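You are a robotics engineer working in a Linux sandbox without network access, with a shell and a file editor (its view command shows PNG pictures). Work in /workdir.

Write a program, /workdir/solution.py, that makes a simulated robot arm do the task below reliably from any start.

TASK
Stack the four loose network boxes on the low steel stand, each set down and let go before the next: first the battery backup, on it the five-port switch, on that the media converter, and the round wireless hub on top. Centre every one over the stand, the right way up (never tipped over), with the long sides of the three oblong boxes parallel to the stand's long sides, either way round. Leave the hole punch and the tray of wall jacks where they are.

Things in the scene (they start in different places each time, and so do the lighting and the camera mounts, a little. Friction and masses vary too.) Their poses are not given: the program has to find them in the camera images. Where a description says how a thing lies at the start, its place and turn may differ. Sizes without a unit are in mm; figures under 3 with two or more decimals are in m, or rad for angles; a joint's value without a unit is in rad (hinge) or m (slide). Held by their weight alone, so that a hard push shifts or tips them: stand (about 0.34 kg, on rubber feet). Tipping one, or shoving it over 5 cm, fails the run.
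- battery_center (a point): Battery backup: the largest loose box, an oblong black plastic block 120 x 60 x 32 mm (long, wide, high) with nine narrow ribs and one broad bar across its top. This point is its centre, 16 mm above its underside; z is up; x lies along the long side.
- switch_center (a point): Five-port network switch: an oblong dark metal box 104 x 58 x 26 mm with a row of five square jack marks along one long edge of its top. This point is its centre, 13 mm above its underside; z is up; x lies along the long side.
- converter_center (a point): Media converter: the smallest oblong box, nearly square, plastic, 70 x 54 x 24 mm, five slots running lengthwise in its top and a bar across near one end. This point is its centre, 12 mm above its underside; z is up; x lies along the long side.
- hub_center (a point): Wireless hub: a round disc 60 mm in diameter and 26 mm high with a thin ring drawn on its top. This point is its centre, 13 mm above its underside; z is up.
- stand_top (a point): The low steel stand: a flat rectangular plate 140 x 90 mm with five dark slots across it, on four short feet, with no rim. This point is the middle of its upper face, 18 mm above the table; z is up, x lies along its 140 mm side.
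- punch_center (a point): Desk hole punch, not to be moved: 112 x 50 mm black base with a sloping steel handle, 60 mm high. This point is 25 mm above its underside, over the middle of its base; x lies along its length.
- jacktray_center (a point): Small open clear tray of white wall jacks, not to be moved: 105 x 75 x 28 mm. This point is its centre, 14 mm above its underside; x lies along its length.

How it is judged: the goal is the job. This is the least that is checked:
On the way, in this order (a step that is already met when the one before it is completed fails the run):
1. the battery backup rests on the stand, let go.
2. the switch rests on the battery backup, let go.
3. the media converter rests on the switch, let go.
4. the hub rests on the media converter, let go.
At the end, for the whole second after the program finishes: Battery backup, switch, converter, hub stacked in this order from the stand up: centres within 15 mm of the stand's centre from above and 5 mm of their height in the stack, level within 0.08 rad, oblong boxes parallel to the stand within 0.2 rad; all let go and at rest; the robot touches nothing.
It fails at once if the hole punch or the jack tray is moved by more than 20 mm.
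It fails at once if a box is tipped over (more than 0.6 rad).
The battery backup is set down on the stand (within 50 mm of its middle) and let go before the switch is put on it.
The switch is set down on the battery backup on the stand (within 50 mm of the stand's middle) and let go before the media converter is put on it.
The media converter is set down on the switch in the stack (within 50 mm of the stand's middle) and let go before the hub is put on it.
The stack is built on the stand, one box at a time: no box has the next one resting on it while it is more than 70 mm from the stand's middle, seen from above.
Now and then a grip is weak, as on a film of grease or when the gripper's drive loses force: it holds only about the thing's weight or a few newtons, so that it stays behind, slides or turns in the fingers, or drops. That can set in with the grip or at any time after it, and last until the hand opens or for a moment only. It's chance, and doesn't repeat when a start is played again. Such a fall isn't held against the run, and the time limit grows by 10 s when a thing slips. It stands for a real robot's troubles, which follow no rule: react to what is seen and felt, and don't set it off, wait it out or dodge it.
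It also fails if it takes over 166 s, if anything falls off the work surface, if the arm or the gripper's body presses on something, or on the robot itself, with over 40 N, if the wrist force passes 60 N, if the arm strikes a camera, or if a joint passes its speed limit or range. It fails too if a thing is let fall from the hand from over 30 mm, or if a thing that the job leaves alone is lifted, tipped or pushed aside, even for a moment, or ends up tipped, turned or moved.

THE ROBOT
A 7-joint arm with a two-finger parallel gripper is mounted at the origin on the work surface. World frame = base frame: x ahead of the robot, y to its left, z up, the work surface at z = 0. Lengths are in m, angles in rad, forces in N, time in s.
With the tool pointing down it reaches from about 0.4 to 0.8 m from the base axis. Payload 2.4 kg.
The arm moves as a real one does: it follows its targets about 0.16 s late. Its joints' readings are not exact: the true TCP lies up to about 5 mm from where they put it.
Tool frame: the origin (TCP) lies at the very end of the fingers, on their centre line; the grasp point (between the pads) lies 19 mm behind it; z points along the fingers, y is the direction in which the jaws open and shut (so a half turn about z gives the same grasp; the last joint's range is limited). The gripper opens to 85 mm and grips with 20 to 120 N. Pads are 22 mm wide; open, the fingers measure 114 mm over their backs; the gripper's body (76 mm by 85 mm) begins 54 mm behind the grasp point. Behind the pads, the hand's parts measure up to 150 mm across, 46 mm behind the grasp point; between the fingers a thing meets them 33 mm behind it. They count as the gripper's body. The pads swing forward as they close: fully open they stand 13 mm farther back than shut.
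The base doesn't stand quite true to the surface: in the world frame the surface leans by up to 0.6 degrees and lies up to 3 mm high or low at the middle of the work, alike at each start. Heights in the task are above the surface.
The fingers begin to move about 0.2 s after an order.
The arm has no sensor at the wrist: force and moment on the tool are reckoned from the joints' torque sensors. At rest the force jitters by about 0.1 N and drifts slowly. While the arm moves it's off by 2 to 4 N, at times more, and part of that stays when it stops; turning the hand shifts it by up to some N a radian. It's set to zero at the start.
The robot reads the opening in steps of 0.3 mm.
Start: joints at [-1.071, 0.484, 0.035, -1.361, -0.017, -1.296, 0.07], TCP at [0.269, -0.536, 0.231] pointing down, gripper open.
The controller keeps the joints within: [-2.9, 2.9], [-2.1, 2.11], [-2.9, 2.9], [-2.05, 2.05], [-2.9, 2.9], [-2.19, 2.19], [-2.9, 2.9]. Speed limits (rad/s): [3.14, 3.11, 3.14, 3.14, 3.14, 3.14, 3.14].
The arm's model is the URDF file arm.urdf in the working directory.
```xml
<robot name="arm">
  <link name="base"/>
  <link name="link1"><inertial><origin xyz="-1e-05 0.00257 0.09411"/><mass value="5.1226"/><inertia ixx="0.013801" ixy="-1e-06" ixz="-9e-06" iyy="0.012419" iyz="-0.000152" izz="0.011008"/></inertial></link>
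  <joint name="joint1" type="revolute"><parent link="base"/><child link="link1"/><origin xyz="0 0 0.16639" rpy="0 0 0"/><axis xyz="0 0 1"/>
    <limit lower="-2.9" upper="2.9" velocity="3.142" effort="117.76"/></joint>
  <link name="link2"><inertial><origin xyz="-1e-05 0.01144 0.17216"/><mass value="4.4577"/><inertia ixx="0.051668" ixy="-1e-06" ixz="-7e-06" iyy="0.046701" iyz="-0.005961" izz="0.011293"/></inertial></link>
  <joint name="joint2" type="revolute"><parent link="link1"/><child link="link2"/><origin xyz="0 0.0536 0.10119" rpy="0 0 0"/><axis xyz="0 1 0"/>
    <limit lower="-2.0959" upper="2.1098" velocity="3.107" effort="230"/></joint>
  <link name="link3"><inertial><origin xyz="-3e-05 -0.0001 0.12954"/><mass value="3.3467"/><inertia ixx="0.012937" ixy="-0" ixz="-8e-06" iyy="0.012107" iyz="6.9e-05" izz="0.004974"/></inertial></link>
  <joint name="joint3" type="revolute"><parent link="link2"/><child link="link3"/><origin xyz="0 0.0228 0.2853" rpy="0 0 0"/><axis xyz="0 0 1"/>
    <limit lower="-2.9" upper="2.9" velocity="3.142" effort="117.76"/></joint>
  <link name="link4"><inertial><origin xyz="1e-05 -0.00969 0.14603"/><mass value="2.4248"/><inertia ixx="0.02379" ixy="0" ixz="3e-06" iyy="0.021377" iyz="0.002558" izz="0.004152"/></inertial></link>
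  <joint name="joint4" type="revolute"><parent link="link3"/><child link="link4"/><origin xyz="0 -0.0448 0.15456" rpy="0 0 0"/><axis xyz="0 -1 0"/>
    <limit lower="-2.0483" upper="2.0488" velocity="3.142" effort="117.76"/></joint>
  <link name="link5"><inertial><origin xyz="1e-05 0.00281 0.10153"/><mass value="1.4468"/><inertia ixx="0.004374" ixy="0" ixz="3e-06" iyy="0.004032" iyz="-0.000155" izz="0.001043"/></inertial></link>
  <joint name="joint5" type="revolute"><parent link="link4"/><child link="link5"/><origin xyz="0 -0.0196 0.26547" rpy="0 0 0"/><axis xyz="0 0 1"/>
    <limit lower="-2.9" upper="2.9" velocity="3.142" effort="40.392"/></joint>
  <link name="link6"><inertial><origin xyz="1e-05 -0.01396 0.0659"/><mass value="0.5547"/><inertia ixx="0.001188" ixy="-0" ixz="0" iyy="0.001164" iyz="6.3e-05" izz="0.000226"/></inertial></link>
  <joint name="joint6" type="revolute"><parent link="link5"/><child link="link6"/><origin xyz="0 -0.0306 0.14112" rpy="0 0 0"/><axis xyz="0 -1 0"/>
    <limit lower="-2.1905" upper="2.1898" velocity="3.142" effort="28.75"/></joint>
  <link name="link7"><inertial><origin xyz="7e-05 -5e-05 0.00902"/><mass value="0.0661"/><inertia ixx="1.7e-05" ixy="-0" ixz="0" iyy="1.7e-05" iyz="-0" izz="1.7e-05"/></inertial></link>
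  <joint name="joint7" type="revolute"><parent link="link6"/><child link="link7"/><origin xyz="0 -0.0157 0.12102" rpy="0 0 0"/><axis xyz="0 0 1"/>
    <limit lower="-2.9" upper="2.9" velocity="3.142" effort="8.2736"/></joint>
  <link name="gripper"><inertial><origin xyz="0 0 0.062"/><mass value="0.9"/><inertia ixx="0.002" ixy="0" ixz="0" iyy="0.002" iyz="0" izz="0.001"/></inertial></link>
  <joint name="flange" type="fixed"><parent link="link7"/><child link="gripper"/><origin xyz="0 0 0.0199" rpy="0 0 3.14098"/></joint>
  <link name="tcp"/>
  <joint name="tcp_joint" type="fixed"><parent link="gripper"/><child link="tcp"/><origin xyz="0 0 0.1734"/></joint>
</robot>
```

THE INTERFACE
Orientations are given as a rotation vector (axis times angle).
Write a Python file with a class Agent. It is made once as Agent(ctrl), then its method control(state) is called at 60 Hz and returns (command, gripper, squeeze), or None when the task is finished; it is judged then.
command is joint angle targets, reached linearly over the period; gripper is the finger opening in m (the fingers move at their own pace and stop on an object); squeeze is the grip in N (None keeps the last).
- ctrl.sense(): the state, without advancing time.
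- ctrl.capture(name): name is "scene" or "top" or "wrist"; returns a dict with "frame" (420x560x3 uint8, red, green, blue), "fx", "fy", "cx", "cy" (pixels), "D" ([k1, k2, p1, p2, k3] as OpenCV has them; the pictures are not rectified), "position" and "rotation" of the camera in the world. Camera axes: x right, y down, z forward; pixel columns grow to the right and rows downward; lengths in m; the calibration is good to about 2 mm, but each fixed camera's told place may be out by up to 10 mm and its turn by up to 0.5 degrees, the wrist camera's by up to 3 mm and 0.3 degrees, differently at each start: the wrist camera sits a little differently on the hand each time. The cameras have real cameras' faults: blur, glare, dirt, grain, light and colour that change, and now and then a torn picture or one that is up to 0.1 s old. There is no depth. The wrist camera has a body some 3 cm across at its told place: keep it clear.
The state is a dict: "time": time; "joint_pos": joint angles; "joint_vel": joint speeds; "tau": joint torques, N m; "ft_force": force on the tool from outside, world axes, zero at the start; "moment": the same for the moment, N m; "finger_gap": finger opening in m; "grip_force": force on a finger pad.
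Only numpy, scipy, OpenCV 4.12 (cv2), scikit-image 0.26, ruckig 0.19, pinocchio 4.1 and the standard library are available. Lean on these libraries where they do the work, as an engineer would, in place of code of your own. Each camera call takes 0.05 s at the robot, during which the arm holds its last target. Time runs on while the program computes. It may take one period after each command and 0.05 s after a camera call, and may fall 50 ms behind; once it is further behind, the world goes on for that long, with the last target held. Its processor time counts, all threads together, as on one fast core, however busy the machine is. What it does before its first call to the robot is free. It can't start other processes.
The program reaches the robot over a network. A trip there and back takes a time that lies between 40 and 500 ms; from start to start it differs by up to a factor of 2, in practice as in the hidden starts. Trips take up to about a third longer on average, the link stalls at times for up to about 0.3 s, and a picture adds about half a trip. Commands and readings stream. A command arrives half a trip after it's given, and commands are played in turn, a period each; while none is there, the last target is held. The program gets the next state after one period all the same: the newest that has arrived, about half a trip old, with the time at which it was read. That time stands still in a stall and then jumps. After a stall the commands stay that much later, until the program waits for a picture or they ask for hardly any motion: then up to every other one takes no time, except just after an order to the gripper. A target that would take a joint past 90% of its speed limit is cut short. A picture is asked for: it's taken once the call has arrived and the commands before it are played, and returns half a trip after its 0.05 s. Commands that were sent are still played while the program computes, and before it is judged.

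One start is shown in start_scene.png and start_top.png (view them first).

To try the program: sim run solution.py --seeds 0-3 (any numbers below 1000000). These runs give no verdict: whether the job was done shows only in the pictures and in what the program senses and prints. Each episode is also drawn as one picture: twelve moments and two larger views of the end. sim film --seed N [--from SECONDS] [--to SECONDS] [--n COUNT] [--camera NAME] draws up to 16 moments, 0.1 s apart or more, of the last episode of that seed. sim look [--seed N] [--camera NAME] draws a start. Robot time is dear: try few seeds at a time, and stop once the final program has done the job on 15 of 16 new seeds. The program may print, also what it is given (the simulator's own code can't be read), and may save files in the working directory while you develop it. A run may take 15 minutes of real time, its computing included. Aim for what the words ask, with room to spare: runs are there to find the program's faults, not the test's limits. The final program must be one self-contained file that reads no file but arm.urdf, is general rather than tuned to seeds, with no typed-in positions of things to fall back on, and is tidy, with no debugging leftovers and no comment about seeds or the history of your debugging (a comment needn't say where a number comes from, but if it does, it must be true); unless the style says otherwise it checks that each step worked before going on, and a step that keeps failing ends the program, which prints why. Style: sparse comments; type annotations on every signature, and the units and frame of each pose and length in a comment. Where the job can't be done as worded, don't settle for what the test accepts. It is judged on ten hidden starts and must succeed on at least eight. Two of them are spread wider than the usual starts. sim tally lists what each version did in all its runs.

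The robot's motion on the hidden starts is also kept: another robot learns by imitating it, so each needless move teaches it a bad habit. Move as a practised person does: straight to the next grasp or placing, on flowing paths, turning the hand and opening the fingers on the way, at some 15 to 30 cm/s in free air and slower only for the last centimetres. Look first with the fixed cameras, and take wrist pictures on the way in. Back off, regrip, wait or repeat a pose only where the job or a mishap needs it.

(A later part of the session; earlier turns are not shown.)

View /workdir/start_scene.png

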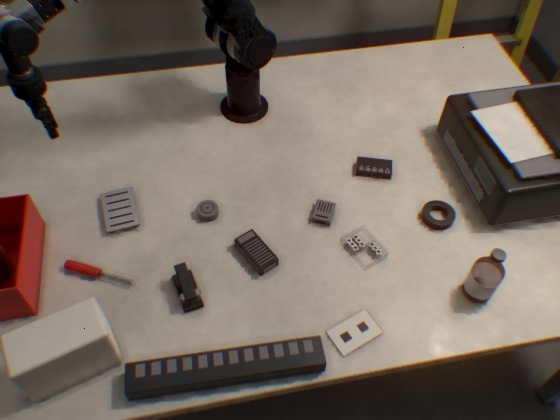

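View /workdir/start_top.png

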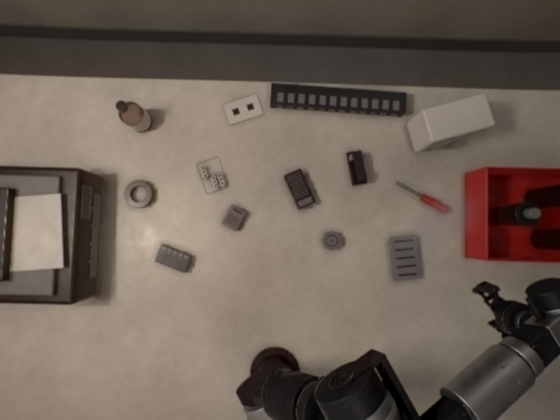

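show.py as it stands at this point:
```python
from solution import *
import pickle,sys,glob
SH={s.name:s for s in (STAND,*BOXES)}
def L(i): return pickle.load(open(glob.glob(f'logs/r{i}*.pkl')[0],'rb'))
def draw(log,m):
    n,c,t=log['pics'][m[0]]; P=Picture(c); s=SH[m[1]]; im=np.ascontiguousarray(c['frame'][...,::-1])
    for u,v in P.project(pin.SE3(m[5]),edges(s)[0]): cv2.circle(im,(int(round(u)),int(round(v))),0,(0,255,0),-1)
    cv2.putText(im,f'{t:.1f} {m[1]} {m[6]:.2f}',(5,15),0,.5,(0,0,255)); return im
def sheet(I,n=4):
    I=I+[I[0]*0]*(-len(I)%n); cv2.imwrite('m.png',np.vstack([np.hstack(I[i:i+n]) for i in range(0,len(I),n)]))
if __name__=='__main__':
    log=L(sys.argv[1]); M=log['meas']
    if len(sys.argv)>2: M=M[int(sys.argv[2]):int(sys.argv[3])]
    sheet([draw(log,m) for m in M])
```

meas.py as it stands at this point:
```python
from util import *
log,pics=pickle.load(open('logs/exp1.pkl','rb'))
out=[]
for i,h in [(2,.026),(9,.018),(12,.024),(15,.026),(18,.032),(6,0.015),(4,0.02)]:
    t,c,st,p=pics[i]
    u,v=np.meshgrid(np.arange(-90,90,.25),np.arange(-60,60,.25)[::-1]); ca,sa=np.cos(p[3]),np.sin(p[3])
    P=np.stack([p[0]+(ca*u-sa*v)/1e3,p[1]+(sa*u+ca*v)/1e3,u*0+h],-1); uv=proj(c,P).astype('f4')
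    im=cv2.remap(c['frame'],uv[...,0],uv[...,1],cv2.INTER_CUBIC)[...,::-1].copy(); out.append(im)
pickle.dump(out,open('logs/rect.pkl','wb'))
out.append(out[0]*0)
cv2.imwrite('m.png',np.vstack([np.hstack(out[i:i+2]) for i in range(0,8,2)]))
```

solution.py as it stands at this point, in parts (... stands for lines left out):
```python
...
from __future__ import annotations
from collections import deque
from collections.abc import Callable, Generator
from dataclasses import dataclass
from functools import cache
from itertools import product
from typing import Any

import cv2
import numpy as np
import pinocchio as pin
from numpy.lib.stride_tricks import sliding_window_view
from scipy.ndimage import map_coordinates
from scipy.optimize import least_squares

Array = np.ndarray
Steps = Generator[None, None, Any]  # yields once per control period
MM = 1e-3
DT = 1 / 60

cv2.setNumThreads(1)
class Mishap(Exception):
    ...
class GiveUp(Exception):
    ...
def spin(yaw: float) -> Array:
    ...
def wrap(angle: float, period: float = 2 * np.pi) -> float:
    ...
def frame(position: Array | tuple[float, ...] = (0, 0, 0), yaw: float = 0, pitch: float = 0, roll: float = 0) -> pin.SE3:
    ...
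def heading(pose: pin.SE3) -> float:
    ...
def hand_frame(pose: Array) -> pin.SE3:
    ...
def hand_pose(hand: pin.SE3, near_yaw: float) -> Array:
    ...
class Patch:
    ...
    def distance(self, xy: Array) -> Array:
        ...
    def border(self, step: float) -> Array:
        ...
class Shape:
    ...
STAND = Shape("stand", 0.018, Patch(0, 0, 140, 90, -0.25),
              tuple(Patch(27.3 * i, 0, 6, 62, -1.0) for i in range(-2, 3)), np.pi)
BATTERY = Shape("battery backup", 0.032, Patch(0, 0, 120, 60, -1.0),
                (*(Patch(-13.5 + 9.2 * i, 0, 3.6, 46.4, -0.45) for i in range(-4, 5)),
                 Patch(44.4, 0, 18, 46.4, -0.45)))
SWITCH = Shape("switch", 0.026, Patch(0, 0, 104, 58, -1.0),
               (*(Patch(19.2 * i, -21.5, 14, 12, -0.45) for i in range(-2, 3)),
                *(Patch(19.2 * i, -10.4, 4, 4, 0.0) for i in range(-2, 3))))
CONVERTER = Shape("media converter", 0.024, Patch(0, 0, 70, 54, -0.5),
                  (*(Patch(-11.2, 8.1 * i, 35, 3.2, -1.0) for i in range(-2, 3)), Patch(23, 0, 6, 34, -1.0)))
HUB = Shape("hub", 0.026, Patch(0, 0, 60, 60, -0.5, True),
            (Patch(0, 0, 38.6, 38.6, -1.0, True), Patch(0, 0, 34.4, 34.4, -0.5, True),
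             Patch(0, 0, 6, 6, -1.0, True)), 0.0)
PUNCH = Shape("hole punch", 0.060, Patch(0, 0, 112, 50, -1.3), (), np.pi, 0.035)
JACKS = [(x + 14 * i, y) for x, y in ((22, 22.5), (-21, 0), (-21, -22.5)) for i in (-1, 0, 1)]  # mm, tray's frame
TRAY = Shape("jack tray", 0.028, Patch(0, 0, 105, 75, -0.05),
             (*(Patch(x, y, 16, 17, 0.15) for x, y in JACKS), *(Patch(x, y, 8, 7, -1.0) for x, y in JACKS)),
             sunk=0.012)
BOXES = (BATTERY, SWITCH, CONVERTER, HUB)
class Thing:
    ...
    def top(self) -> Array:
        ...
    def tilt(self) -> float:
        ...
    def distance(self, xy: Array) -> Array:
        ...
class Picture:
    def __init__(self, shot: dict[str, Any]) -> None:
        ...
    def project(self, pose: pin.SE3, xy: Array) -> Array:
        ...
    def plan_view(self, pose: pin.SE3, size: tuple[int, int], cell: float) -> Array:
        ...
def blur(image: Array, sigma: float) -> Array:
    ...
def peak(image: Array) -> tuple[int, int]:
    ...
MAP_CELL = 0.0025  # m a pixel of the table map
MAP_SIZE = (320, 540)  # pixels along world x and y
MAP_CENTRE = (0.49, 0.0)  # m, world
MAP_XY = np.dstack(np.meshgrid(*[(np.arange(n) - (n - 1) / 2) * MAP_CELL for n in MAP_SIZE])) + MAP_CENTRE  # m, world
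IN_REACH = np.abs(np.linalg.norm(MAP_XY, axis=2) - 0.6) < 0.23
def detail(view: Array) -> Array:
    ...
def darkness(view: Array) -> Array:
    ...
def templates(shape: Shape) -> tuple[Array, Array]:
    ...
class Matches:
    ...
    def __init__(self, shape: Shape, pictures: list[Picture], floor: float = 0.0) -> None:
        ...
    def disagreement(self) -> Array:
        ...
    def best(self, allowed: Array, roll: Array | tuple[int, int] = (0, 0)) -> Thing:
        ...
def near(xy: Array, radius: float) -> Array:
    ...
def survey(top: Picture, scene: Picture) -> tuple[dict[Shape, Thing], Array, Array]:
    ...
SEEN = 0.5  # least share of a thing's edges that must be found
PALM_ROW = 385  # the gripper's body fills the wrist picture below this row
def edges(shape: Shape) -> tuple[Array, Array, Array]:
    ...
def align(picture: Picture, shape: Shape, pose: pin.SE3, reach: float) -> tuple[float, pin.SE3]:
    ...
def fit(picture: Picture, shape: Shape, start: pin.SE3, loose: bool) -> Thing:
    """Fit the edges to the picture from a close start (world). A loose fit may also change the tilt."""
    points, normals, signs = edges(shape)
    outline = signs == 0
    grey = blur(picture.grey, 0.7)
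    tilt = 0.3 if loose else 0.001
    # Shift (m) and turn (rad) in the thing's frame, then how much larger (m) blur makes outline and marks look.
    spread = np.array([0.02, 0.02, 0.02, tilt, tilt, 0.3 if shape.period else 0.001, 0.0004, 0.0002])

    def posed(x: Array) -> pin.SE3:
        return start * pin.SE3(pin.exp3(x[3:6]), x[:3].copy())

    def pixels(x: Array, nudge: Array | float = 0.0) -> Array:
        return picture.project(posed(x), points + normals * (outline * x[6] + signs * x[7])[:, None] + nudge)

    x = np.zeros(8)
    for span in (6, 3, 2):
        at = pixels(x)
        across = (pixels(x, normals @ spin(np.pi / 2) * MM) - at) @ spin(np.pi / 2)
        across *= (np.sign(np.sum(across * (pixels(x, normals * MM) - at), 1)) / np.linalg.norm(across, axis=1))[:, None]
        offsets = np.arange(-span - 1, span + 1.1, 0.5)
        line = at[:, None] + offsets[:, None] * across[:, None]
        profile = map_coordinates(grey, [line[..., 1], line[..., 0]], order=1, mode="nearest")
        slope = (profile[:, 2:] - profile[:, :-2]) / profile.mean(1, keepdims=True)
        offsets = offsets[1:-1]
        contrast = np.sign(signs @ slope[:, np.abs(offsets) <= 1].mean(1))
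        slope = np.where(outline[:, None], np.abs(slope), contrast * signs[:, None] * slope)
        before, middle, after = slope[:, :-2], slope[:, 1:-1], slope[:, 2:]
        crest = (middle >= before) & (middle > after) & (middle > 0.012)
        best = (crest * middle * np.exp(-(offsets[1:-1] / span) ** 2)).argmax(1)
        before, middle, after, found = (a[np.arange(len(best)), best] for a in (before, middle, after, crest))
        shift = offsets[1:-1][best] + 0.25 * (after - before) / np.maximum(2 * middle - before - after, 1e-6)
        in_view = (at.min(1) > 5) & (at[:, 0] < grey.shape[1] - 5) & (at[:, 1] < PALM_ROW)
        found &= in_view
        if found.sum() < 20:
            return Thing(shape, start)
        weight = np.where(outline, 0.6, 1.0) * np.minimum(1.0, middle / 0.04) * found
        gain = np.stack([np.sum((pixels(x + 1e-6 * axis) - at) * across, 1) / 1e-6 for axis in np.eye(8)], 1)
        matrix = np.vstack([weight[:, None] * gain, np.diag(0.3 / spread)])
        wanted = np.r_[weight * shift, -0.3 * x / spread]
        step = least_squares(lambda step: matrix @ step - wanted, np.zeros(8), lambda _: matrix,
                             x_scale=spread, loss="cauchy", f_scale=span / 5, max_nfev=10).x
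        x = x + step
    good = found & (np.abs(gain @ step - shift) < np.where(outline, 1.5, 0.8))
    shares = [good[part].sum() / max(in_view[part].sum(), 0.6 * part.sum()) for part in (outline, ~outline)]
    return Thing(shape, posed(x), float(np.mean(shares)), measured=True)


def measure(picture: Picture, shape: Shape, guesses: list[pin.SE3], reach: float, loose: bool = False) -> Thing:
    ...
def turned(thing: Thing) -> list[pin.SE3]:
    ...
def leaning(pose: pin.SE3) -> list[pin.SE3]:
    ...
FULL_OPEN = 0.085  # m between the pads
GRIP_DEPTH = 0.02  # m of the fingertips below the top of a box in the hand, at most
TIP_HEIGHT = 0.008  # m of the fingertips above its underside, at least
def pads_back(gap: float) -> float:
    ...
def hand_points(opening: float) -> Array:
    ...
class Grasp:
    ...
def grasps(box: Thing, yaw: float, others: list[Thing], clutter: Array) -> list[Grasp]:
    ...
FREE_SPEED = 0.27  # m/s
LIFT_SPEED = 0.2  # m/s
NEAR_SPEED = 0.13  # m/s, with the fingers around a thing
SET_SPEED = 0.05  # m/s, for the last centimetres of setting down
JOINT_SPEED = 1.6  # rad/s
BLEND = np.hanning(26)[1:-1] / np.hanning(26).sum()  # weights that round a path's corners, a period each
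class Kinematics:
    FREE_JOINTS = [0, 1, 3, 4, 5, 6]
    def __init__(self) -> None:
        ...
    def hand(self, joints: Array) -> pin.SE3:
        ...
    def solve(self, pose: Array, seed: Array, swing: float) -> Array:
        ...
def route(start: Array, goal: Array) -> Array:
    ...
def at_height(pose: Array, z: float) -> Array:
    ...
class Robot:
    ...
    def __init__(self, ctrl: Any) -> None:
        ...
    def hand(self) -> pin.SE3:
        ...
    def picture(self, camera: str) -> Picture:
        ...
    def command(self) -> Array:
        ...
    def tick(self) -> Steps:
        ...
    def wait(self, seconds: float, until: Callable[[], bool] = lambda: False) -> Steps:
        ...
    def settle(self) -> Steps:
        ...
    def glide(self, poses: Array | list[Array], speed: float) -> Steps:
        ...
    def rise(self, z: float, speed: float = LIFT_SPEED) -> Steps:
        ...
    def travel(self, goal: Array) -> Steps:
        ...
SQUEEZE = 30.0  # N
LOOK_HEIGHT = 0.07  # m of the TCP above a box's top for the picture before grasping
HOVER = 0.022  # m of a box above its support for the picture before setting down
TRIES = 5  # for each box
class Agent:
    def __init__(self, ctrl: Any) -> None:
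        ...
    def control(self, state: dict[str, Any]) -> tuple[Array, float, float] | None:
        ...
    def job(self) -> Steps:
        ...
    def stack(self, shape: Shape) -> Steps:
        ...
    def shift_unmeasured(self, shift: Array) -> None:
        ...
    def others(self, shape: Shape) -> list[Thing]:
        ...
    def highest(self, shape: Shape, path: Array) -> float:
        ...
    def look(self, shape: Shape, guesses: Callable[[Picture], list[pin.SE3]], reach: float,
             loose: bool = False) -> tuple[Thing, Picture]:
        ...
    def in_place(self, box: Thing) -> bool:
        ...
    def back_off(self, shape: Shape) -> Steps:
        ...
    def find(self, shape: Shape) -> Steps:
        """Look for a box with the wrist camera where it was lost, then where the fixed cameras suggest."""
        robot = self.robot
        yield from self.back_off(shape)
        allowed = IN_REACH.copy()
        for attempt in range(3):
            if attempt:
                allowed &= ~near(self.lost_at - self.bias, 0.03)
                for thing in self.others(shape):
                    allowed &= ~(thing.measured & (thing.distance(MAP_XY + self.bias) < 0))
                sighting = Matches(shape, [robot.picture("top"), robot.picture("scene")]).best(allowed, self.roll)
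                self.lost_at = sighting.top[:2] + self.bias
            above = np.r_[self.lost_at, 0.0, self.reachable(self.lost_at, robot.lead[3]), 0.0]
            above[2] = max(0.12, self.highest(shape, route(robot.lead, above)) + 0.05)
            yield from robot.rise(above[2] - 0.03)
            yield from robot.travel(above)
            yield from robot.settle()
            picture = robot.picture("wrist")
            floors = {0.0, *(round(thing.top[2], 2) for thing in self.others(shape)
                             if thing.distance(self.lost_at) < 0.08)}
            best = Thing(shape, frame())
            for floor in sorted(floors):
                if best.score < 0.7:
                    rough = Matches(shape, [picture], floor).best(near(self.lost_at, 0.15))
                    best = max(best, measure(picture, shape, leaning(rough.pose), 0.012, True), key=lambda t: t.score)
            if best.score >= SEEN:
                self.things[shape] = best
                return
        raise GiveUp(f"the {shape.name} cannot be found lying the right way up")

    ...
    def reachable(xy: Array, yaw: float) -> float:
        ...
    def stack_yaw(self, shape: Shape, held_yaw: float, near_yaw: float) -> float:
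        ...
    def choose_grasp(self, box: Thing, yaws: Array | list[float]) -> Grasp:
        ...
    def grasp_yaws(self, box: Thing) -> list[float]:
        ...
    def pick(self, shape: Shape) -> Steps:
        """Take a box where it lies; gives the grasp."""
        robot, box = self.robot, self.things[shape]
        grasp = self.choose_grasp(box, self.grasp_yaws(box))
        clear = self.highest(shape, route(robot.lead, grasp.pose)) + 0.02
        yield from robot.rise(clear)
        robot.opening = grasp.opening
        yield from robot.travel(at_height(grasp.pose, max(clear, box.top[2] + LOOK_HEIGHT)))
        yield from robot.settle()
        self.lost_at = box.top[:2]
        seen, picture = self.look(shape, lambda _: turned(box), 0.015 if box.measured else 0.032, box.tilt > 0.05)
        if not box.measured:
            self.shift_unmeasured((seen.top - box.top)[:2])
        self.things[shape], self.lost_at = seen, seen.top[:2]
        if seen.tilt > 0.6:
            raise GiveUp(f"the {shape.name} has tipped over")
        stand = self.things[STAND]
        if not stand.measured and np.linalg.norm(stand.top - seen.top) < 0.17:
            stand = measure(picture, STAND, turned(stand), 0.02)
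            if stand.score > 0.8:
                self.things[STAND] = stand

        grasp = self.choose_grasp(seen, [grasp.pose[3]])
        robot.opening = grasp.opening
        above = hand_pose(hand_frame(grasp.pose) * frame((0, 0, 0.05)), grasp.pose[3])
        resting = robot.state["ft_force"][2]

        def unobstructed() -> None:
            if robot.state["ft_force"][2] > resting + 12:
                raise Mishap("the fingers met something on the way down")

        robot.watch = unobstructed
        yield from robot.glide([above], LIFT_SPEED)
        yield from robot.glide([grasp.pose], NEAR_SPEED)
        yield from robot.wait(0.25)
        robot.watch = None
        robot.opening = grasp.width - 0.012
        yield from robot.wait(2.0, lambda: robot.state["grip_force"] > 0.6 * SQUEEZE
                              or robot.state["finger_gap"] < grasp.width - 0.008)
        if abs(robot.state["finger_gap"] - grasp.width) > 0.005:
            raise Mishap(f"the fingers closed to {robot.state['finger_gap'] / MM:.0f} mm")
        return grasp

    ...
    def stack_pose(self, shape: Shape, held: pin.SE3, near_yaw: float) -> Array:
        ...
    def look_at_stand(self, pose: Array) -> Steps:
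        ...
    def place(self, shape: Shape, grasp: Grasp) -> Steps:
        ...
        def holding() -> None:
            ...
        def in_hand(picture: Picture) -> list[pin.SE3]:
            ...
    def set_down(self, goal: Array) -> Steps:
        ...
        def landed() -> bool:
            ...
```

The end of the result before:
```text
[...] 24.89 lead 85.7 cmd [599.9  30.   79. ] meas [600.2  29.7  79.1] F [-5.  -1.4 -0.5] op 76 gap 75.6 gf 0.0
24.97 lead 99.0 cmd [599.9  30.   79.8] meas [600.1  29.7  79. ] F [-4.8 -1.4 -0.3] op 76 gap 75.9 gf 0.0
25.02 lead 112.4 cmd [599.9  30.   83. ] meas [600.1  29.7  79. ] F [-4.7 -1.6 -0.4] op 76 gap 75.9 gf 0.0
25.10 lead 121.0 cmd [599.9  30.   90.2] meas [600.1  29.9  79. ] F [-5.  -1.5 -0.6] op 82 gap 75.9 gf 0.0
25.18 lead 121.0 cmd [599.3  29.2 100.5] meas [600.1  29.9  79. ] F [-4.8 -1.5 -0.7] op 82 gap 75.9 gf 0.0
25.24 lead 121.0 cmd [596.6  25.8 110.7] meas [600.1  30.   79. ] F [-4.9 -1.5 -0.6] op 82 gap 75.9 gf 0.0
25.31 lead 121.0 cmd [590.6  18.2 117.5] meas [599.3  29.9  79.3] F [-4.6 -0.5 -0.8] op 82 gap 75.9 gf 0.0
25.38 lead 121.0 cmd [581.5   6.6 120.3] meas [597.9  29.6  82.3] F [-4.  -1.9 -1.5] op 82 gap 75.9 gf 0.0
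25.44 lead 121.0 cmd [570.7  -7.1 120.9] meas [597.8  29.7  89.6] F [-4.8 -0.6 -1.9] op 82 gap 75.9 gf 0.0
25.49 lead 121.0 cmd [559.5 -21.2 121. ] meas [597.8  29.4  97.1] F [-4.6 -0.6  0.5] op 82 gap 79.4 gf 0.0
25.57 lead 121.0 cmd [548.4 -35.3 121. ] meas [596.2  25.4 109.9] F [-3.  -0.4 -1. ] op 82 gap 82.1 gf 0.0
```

```bash
cd /workdir; python - <<'E'
s=open('solution.py').read()
a=s.index('        matrix = np.vstack([weight'); b=s.index('        x = x + step')
s=s[:a]+'''        step, stiffness = np.zeros(8), (0.3 / spread) ** 2
        for tolerance in span * np.array([1.0, 0.5, 0.25, 0.2, 0.2]):
            trusted = gain.T * weight ** 2 / (1 + ((gain @ step - shift) / tolerance) ** 2)
            step = np.linalg.solve(trusted @ gain + np.diag(stiffness), trusted @ shift - stiffness * x)
'''+s[b:]
s=s.replace("from scipy.optimize import least_squares\n","")
s=s.replace("tilt = 0.3 if loose else 0.001","tilt = 0.3 if loose else 0.0003")
s=s.replace('''        yield from robot.settle()
        self.things[STAND], _''','''        yield from robot.settle()
        yield from robot.wait(0.1)
        self.things[STAND], _''')
open('solution.py','w').write(s)
E
python mkdev.py; sim run dev.py --seeds 2-5
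```

```text
seed 2: ran (36.38 s, 0.77 s of it while the program computed)
  peaks (forces smoothed over 0.04 s; joint_speed as a share of its limit): {'wrist_N': 14.13, 'joint_speed': 0.5}
  printed:
    log 19288_12119 t0 1.5
      t5.5 batter sc0.94 top[487.  275.4  26. ] d[ -8.  -10.8  -6. ] yaw-0.461 tilt0.000 cpu0.06
      t8.9 stand sc0.74 top[691.   66.4  17.7] d[-1.  -1.5 -0.3] yaw2.911 tilt0.000 cpu0.09
      t10.2 batter sc0.84 top[692.3  64.9  80.2] d[ 0.9 -1.6  3.6] yaw-0.233 tilt0.024 cpu0.03
      set 1.37s z-goal 1.8 lead -1.0 dF 6.4 gap 59.3 gf 34
      t11.7 batter sc0.85 top[692.1  66.4  51.2] d[ 1.1 -0.   1.5] yaw-0.232 tilt0.018 cpu0.02
      t13.3 switch sc0.88 top[504.7 105.6  22.7] d[ 0.2  2.7 -3.3] yaw1.905 tilt0.000 cpu0.05
      t16.6 switch sc0.77 top[686.1  66.6 102.4] d[ 0.3 -2.   0.8] yaw2.876 tilt0.056 cpu0.02
      set 1.93s z-goal -0.7 lead -2.2 dF 4.3 gap 57.5 gf 33
      t18.7 switch sc0.77 top[690.9  66.6  76.1] d[-0.1  0.3 -1.1] yaw2.908 tilt0.003 cpu0.04
      t20.7 media  sc0.81 top[ 516.2 -145.    22.1] d[-1.  -0.6 -1.9] yaw2.524 tilt0.000 cpu0.06
      t24.4 media  sc0.75 top[687.8  61.1 124.6] d[-0.5 -1.6  0.4] yaw2.899 tilt0.003 cpu0.02
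      set 1.75s z-goal -0.4 lead -2.2 dF 4.3 gap 53.4 gf 33
      t26.3 media  sc0.80 top[691.4  66.4  99.7] d[ 0.4 -0.  -0.4] yaw2.908 tilt0.005 cpu0.02
      t28.0 hub sc0.90 top[633.5 254.9  18.7] d[-0.2 -5.1 -7.3] yaw-0.000 tilt0.000 cpu0.03
      t31.9 hub sc0.77 top[689.1  68.2 153.9] d[ 0.  -1.9  3.6] yaw-0.004 tilt0.004 cpu0.06
      set 2.17s z-goal -1.1 lead -2.2 dF 4.1 gap 59.1 gf 33
      t34.1 hub sc0.82 top[691.3  66.3 124.9] d[ 0.3 -0.1 -0.9] yaw0.000 tilt0.016 cpu0.02
    done: all four boxes are stacked
seed 3: stopped at 8.96 s: the force at the wrist passed 60 N (8.96 s, 0.88 s of it while the program computed)
  peaks (forces smoothed over 0.04 s; joint_speed as a share of its limit): {'wrist_N': 60.47, 'joint_speed': 0.31}
  printed:
    log 19288_12118 t0 1.3417
      t3.5 batter sc0.84 top[ 520.3 -214.6   29.6] d[-7.2  2.9 -2.4] yaw2.169 tilt0.000 cpu0.08
      t6.7 stand sc0.81 top[458.1  27.1  16.9] d[ 0.3 -0.8 -1.1] yaw2.997 tilt0.000 cpu0.03
      t7.9 batter sc0.81 top[466.3  23.9  78.3] d[ 9.  -2.5  2.8] yaw2.995 tilt0.014 cpu0.02
      set 1.10s z-goal 4.7 lead -1.0 dF 4.8 gap 59.3 gf 44
seed 4: ran (41.15 s, 1.07 s of it while the program computed)
  peaks (forces smoothed over 0.04 s; joint_speed as a share of its limit): {'wrist_N': 44.13, 'joint_speed': 0.5}
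  printed:
    log 19288_12124 t0 1.75
      t5.8 batter sc0.88 top[463.2 273.5  25.5] d[ 8.2 -4.  -6.5] yaw-2.616 tilt0.000 cpu0.06
      t5.8 stand sc0.68 top[597.5 175.5  14. ] d[ 1.8 -0.5 -4. ] yaw0.068 tilt0.000 cpu0.10
      t8.7 stand sc0.81 top[596.5 173.5  14.3] d[ 0.8 -2.5 -3.7] yaw0.066 tilt0.000 cpu0.03
      t9.9 batter sc0.82 top[596.2 173.   74. ] d[ 0.2 -1.2  1.2] yaw-3.069 tilt0.020 cpu0.03
      set 1.24s z-goal 0.9 lead -1.0 dF 7.8 gap 59.6 gf 34
      t11.4 batter sc0.74 top[597.1 173.6  47.5] d[0.6 0.1 1.2] yaw-3.079 tilt0.025 cpu0.03
      t13.4 switch sc0.96 top[608.5 -85.   21.3] d[ 2.8 -3.5 -4.7] yaw1.243 tilt0.000 cpu0.03
      t17.2 switch sc0.77 top[597.3 170.4 103.6] d[ 0.8 -0.7  2.2] yaw0.080 tilt0.028 cpu0.09
      set 1.32s z-goal 0.6 lead -1.0 dF 7.6 gap 57.5 gf 36
      t18.7 switch sc0.79 top[596.6 173.6  73.6] d[0.  0.1 0.2] yaw0.079 tilt0.039 cpu0.03
      t21.3 media  sc0.86 top[ 546.6 -288.4   21.3] d[-1.9  1.6 -2.7] yaw2.076 tilt0.000 cpu0.05
      t25.7 media  sc0.87 top[595.2 169.4 122.4] d[-0.  -1.3 -0.1] yaw-3.086 tilt0.007 cpu0.02
      set 1.82s z-goal -0.9 lead -2.2 dF 4.1 gap 53.4 gf 30
      t27.7 media  sc0.89 top[596.8 173.6  96.8] d[ 0.3  0.1 -0.8] yaw-3.073 tilt0.007 cpu0.02
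      t29.3 hub sc0.97 top[429.4 151.7  15.4] d[ -2.2   0.1 -10.6] yaw0.000 tilt0.000 cpu0.03
    30.8 s, hub: the fingers closed to 65 mm
      t32.1 hub sc0.97 top[430.6 147.3  16.6] d[-3.2 -1.5 -9.4] yaw-0.000 tilt0.012 cpu0.05
      t32.9 hub sc0.95 top[430.8 147.3  17.6] d[0.2 0.  0.9] yaw-0.000 tilt0.012 cpu0.03
      t36.4 hub sc0.81 top[591.4 171.4 148.4] d[-0.1 -1.4  1.3] yaw-0.002 tilt0.004 cpu0.02
      set 2.45s z-goal -2.1 lead -3.4 dF 4.0 gap 59.1 gf 33
      t38.8 hub sc0.82 top[596.8 173.6 120.8] d[ 0.2  0.1 -2. ] yaw-0.000 tilt0.001 cpu0.04
    done: all four boxes are stacked
seed 5: ran (33.51 s, 1.14 s of it while the program computed)
  peaks (forces smoothed over 0.04 s; joint_speed as a share of its limit): {'wrist_N': 30.82, 'joint_speed': 0.44}
  printed:
    log 19285_12123 t0 1.6083
      t5.0 batter sc0.87 top[593.  107.9  26.5] d[-0.8 -3.4 -5.5] yaw2.308 tilt0.000 cpu0.07
      t8.1 stand sc0.75 top[ 692.8 -184.3   17.7] d[ 2.4  0.3 -0.3] yaw2.823 tilt0.000 cpu0.06
      t9.3 batter sc0.86 top[ 690.9 -185.6   76.9] d[-0.2 -1.8  2. ] yaw2.822 tilt0.013 cpu0.02
      set 1.50s z-goal -0.1 lead -1.0 dF 4.4 gap 59.6 gf 34
      t10.9 batter sc0.75 top[ 693.1 -184.8   49.2] d[ 0.3 -0.5 -0.5] yaw2.825 tilt0.019 cpu0.02
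      t12.8 switch sc0.82 top[501.7  22.1  21.4] d[-1.3  1.7 -4.6] yaw-1.425 tilt0.000 cpu0.03
      t16.3 switch sc0.79 top[ 689.2 -182.7   98.7] d[ 0.1 -1.6 -1.2] yaw-0.356 tilt0.041 cpu0.02
      set 1.18s z-goal 0.1 lead -1.0 dF 6.6 gap 57.5 gf 35
      t17.6 switch sc0.80 top[ 693.1 -185.1   75.8] d[ 0.3 -0.8  0.6] yaw-0.319 tilt0.040 cpu0.03
      t19.2 media  sc0.84 top[ 555.4 -314.8   21.7] d[ 1.2 -1.9 -2.3] yaw2.462 tilt0.000 cpu0.04
      t22.3 media  sc0.74 top[ 689.3 -188.6  125.3] d[-0.7 -2.   1. ] yaw2.810 tilt0.010 cpu0.06
      set 1.11s z-goal 0.4 lead -1.0 dF 5.9 gap 53.4 gf 35
      t23.7 media  sc0.78 top[ 693.6 -184.6  100.4] d[ 0.7 -0.3  0.6] yaw2.822 tilt0.008 cpu0.03
      t25.2 hub sc0.91 top[ 479.8 -156.5   17.5] d[-0.6  0.7 -8.5] yaw-0.000 tilt0.000 cpu0.02
      t28.9 hub sc0.68 top[ 687.7 -185.8  153. ] d[-0.  -2.4  3.4] yaw-0.000 tilt0.016 cpu0.02
      set 2.26s z-goal -2.1 lead -3.4 dF 4.1 gap 59.1 gf 33
      t31.3 hub sc0.77 top[ 693.1 -184.2  124.3] d[ 0.3  0.1 -2.1] yaw0.000 tilt0.014 cpu0.02
    done: all four boxes are stacked
seed 2 drawn, picture: /workdir/pics/film_27_2.png
seed 3 drawn, picture: /workdir/pics/film_27_3.png
seed 4 drawn, picture: /workdir/pics/film_27_4.png
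seed 5 drawn, picture: /workdir/pics/film_27_5.png
4 run
```

```bash
cd /workdir; sim film --seed 3 --from 3.4 --to 8.96 --n 12 --camera wrist; python - <<'E'
from show import *
I=[]
for i in ['19288_12119','19288_12124','19285']:
    log=L(i)
    for m in log['meas']:
        if m[1] in('hub','battery backup','switch') and m[3]>.02:
            n,c,t=log['pics'][m[0]]; P=Picture(c); s=SH[m[1]]
            v=np.exp(P.plan_view(pin.SE3(m[5]),(560,320),.00025)); v=cv2.normalize(v,None,0,255,cv2.NORM_MINMAX).astype('u1'); v=cv2.cvtColor(v,8)
            for u,w in edges(s)[0]/.00025+[279.5,159.5]: cv2.circle(v,(int(round(u)),int(round(w))),1,(0,0,255),-1)
            I.append(v)
sheet(I,3)
E
```

View /workdir/m.png

```text
picture: /workdir/pics/part_0_3.png
```

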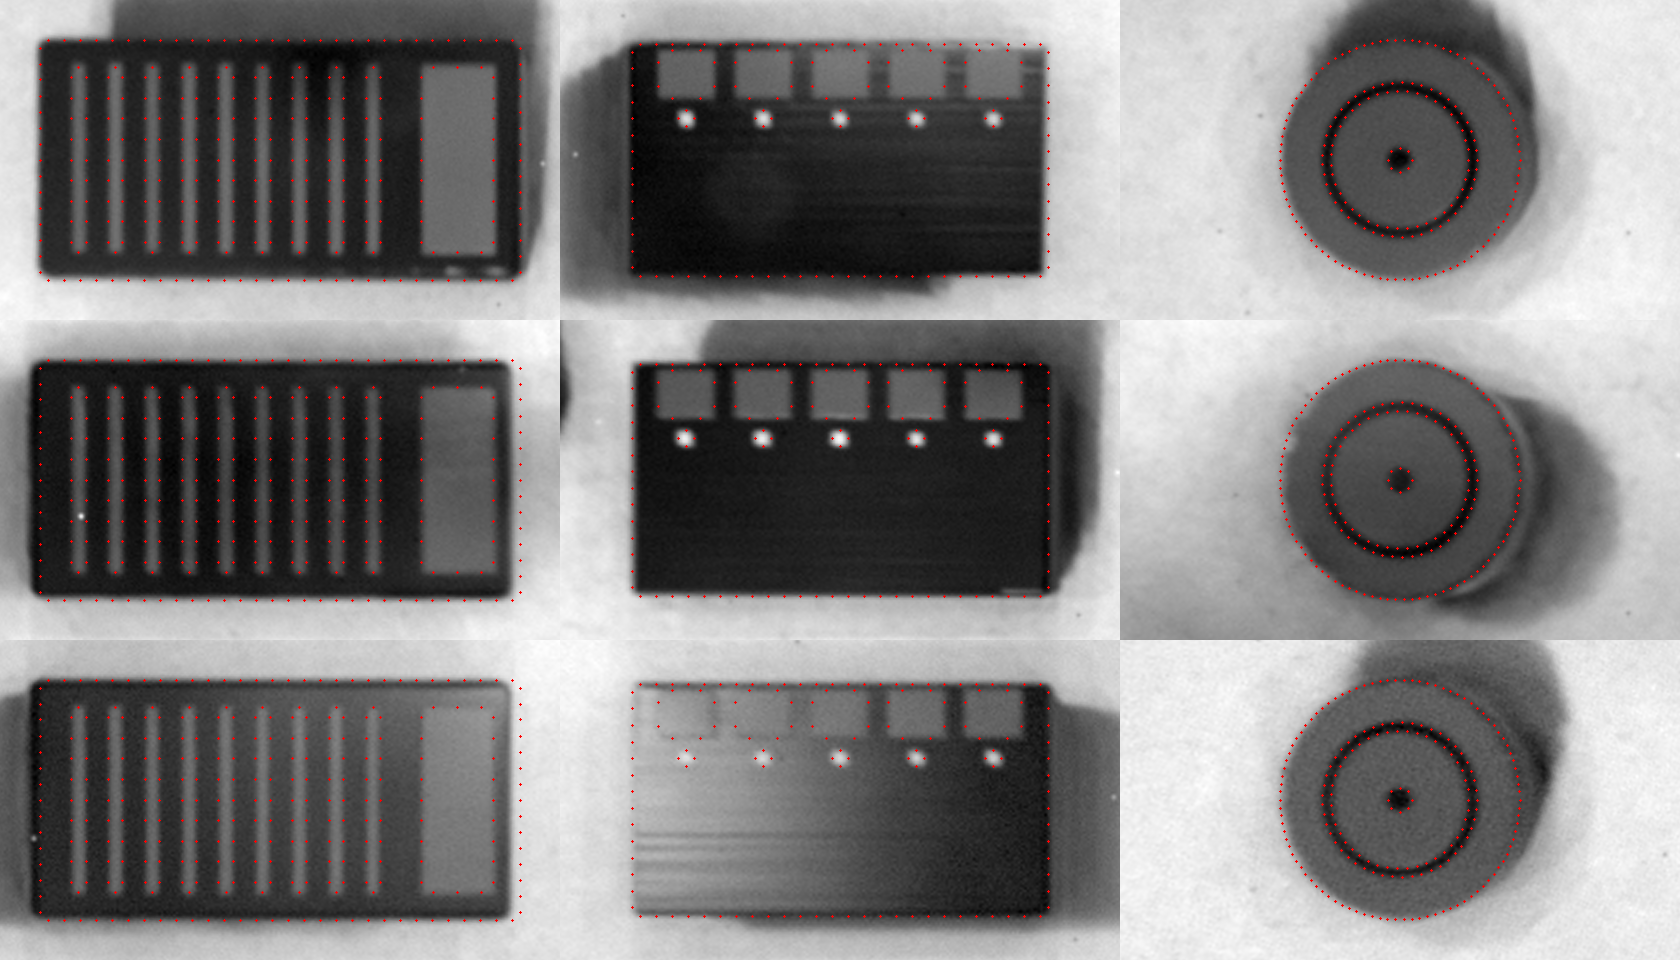

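View /workdir/pics/part_0_3.png

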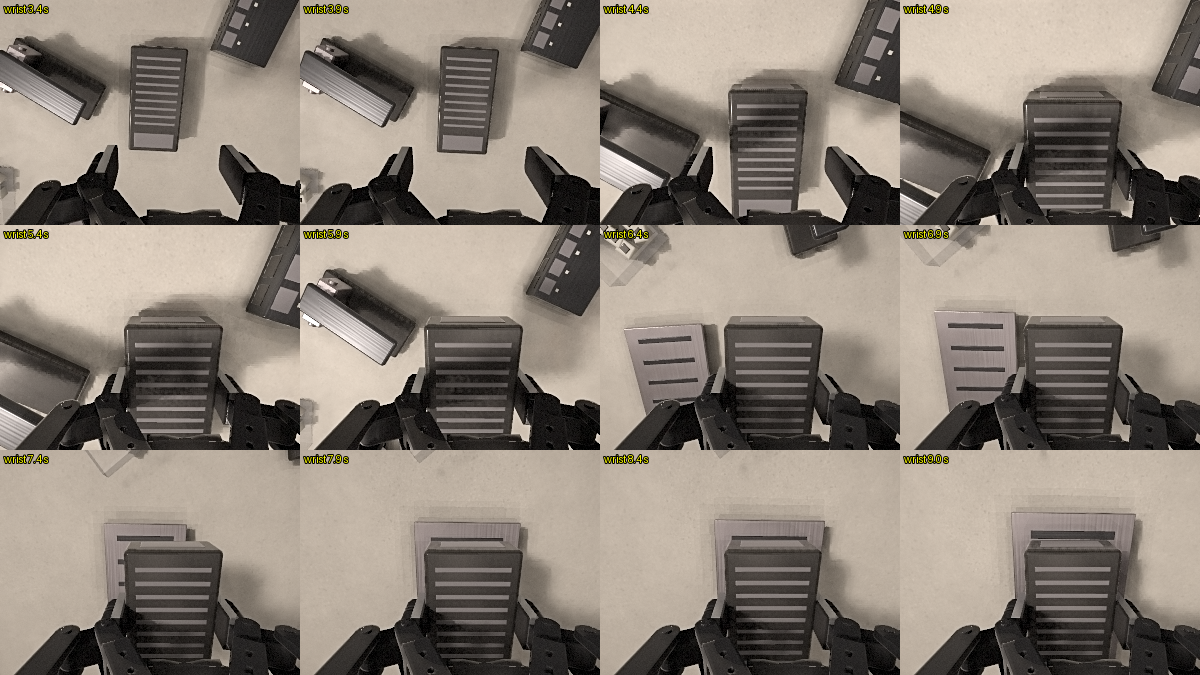

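```bash
cd /workdir; python - <<'E'
s=open('solution.py').read()
s=s.replace("weight = np.where(outline, 0.6, 1.0)","weight = np.where(outline, 0.15, 1.0)")
s=s.replace("0.0004, 0.0002])","0.001, 0.0003])")
open('solution.py','w').write(s)
E
cat > cal.py <<'E'
import pickle,glob,sys,numpy as np
src=open('solution.py').read().replace("    shares = [","    global DBG; DBG=dict(locals())\n    shares = [")
import types; M=types.ModuleType('M'); sys.modules['M']=M; exec(src,M.__dict__)
from M import *
np.set_printoptions(precision=2,suppress=True,linewidth=200)
SH={s.name:s for s in (STAND,*BOXES)}
res={s:[] for s in SH.values()}; rows=[]
def one(c,s,pose):
    P=Picture(c); r=Thing(s,pose)
    for _ in range(2): r=fit(P,s,r.pose,False)
    D=M.DBG; mm=np.sum((D['pixels'](D['x'],D['normals']*MM)-D['pixels'](D['x']))*D['across'],1)
    e=(D['shift']-D['gain']@D['step'])/mm+(D['outline']*D['x'][6]+D['signs']*D['x'][7])/MM; e[~D['found']]=np.nan
    res[s].append(e); return r,P
log,pics=pickle.load(open('logs/exp1.pkl','rb'))
S=dict(hub=HUB,stand=STAND,conv=CONVERTER,switch=SWITCH,bat=BATTERY); o='exp1'
for t,c,st,p in pics:
    s=S.get(t.split('_')[0])
    if s: r=measure(Picture(c),s,turned(Thing(s,frame((p[0],p[1],s.height),p[3]))),.03); r,_=one(c,s,r.pose); o+=f' {t} {(r.top[2]-s.height)*1e3:.1f}'
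print(o)
import show
for f in sorted(glob.glob('logs/r*.pkl')):
    log=show.L(f[6:-4]); o=f[6:-4]; by={}
    for m in log['meas']:
        s=SH[m[1]]; T=pin.SE3(m[5]); r,P=one(log['pics'][m[0]][1],s,frame(T.translation,heading(T))); by.setdefault(s,[]).append((r,P,log['pics'][m[0]][2]))
    st=by[STAND][-1][0].top[2]; o+=f' stand {st*1e3-18:.1f}'; h=0.018
    for s in BOXES:
        if len(by.get(s,[]))<3: continue
        (a,Pa,ta),(b,Pb,tb),(c,Pc,tc)=by[s][-3:]; h+=s.height
        gz=min(t[3][2] for t in log['ticks'] if ta<t[0]['time']<tb-1.5)
        ih=b.top[2]-(Pb.pose.translation[2]-.1428)-(a.top[2]-gz)
        o+=f' | {s.name[:3]} ({a.top[0]:.2f},{a.top[1]:+.2f}) floor {(a.top[2]-s.height)*1e3:.1f} near-far {ih*1e3:.1f} stack {(c.top[2]-h-(st-.018))*1e3:.1f}'
    print(o)
if len(sys.argv)>1:
  for s,E in res.items():
    E=np.nanmedian(np.array(E),0); k=0; print(s.name)
    for i,p in enumerate((s.body,*s.marks)):
        b=p.border(5. if i else 4.); e=E[k:k+len(b)]; k+=len(b)
        v=[np.nanmean(e[b[:,2:]@n>.8]) for n in ([1,0],[-1,0],[0,1],[0,-1])]
        print(f'   x {p.x+(v[0]-v[1])/2:.2f} y {p.y+(v[2]-v[3])/2:.2f} l {p.length+v[0]+v[1]:.2f} w {p.width+v[2]+v[3]:.2f}')
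E
python cal.py 1 2>/dev/null
```

```text
exp1 hub -5.0 hub -4.9 hub_low -2.9 stand -0.9 stand -0.6 stand_low 0.1 conv -1.1 conv -1.3 conv_low -0.9 switch -2.7 switch -2.4 switch_low -1.3 bat -3.8 bat -3.3 bat_low -1.8
19018_8848 stand -2.9 | bat (0.54,-0.06) floor -3.5 near-far 3.3 stack 1.8 | swi (0.69,-0.17) floor 2.3 near-far -0.5 stack 3.4 | med (0.63,+0.09) floor -0.5 near-far 0.2 stack 1.9 | hub (0.66,+0.16) floor -4.9 near-far 2.7 stack 0.1
19020_8847 stand 1.4 | bat (0.43,+0.10) floor -4.6 near-far 3.0 stack -1.6 | swi (0.38,+0.23) floor -2.3 near-far 1.2 stack -0.8 | med (0.57,+0.19) floor -1.0 near-far 0.5 stack -0.8 | hub (0.39,-0.23) floor -5.7 near-far 4.2 stack -1.5
19285_12123 stand -0.3 | bat (0.59,+0.11) floor -5.5 near-far 2.5 stack -0.9 | swi (0.50,+0.02) floor -4.2 near-far -0.2 stack 0.2 | med (0.56,-0.31) floor -2.2 near-far 1.4 stack 0.8 | hub (0.48,-0.16) floor -8.5 near-far 3.8 stack -1.4
19288_12119 stand -0.3 | bat (0.49,+0.28) floor -6.0 near-far 2.9 stack 0.7 | swi (0.50,+0.11) floor -2.8 near-far 0.3 stack 0.8 | med (0.52,-0.15) floor -1.9 near-far 0.9 stack -0.1 | hub (0.63,+0.25) floor -7.3 near-far 4.2 stack -1.2
19288_12124 stand -3.8 | bat (0.46,+0.27) floor -6.4 near-far 1.4 stack -0.0 | swi (0.61,-0.08) floor -3.7 near-far 2.5 stack 2.2 | med (0.55,-0.29) floor -2.6 near-far 0.4 stack 0.6 | hub (0.43,+0.15) floor -8.7 near-far 2.1 stack -1.4
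```

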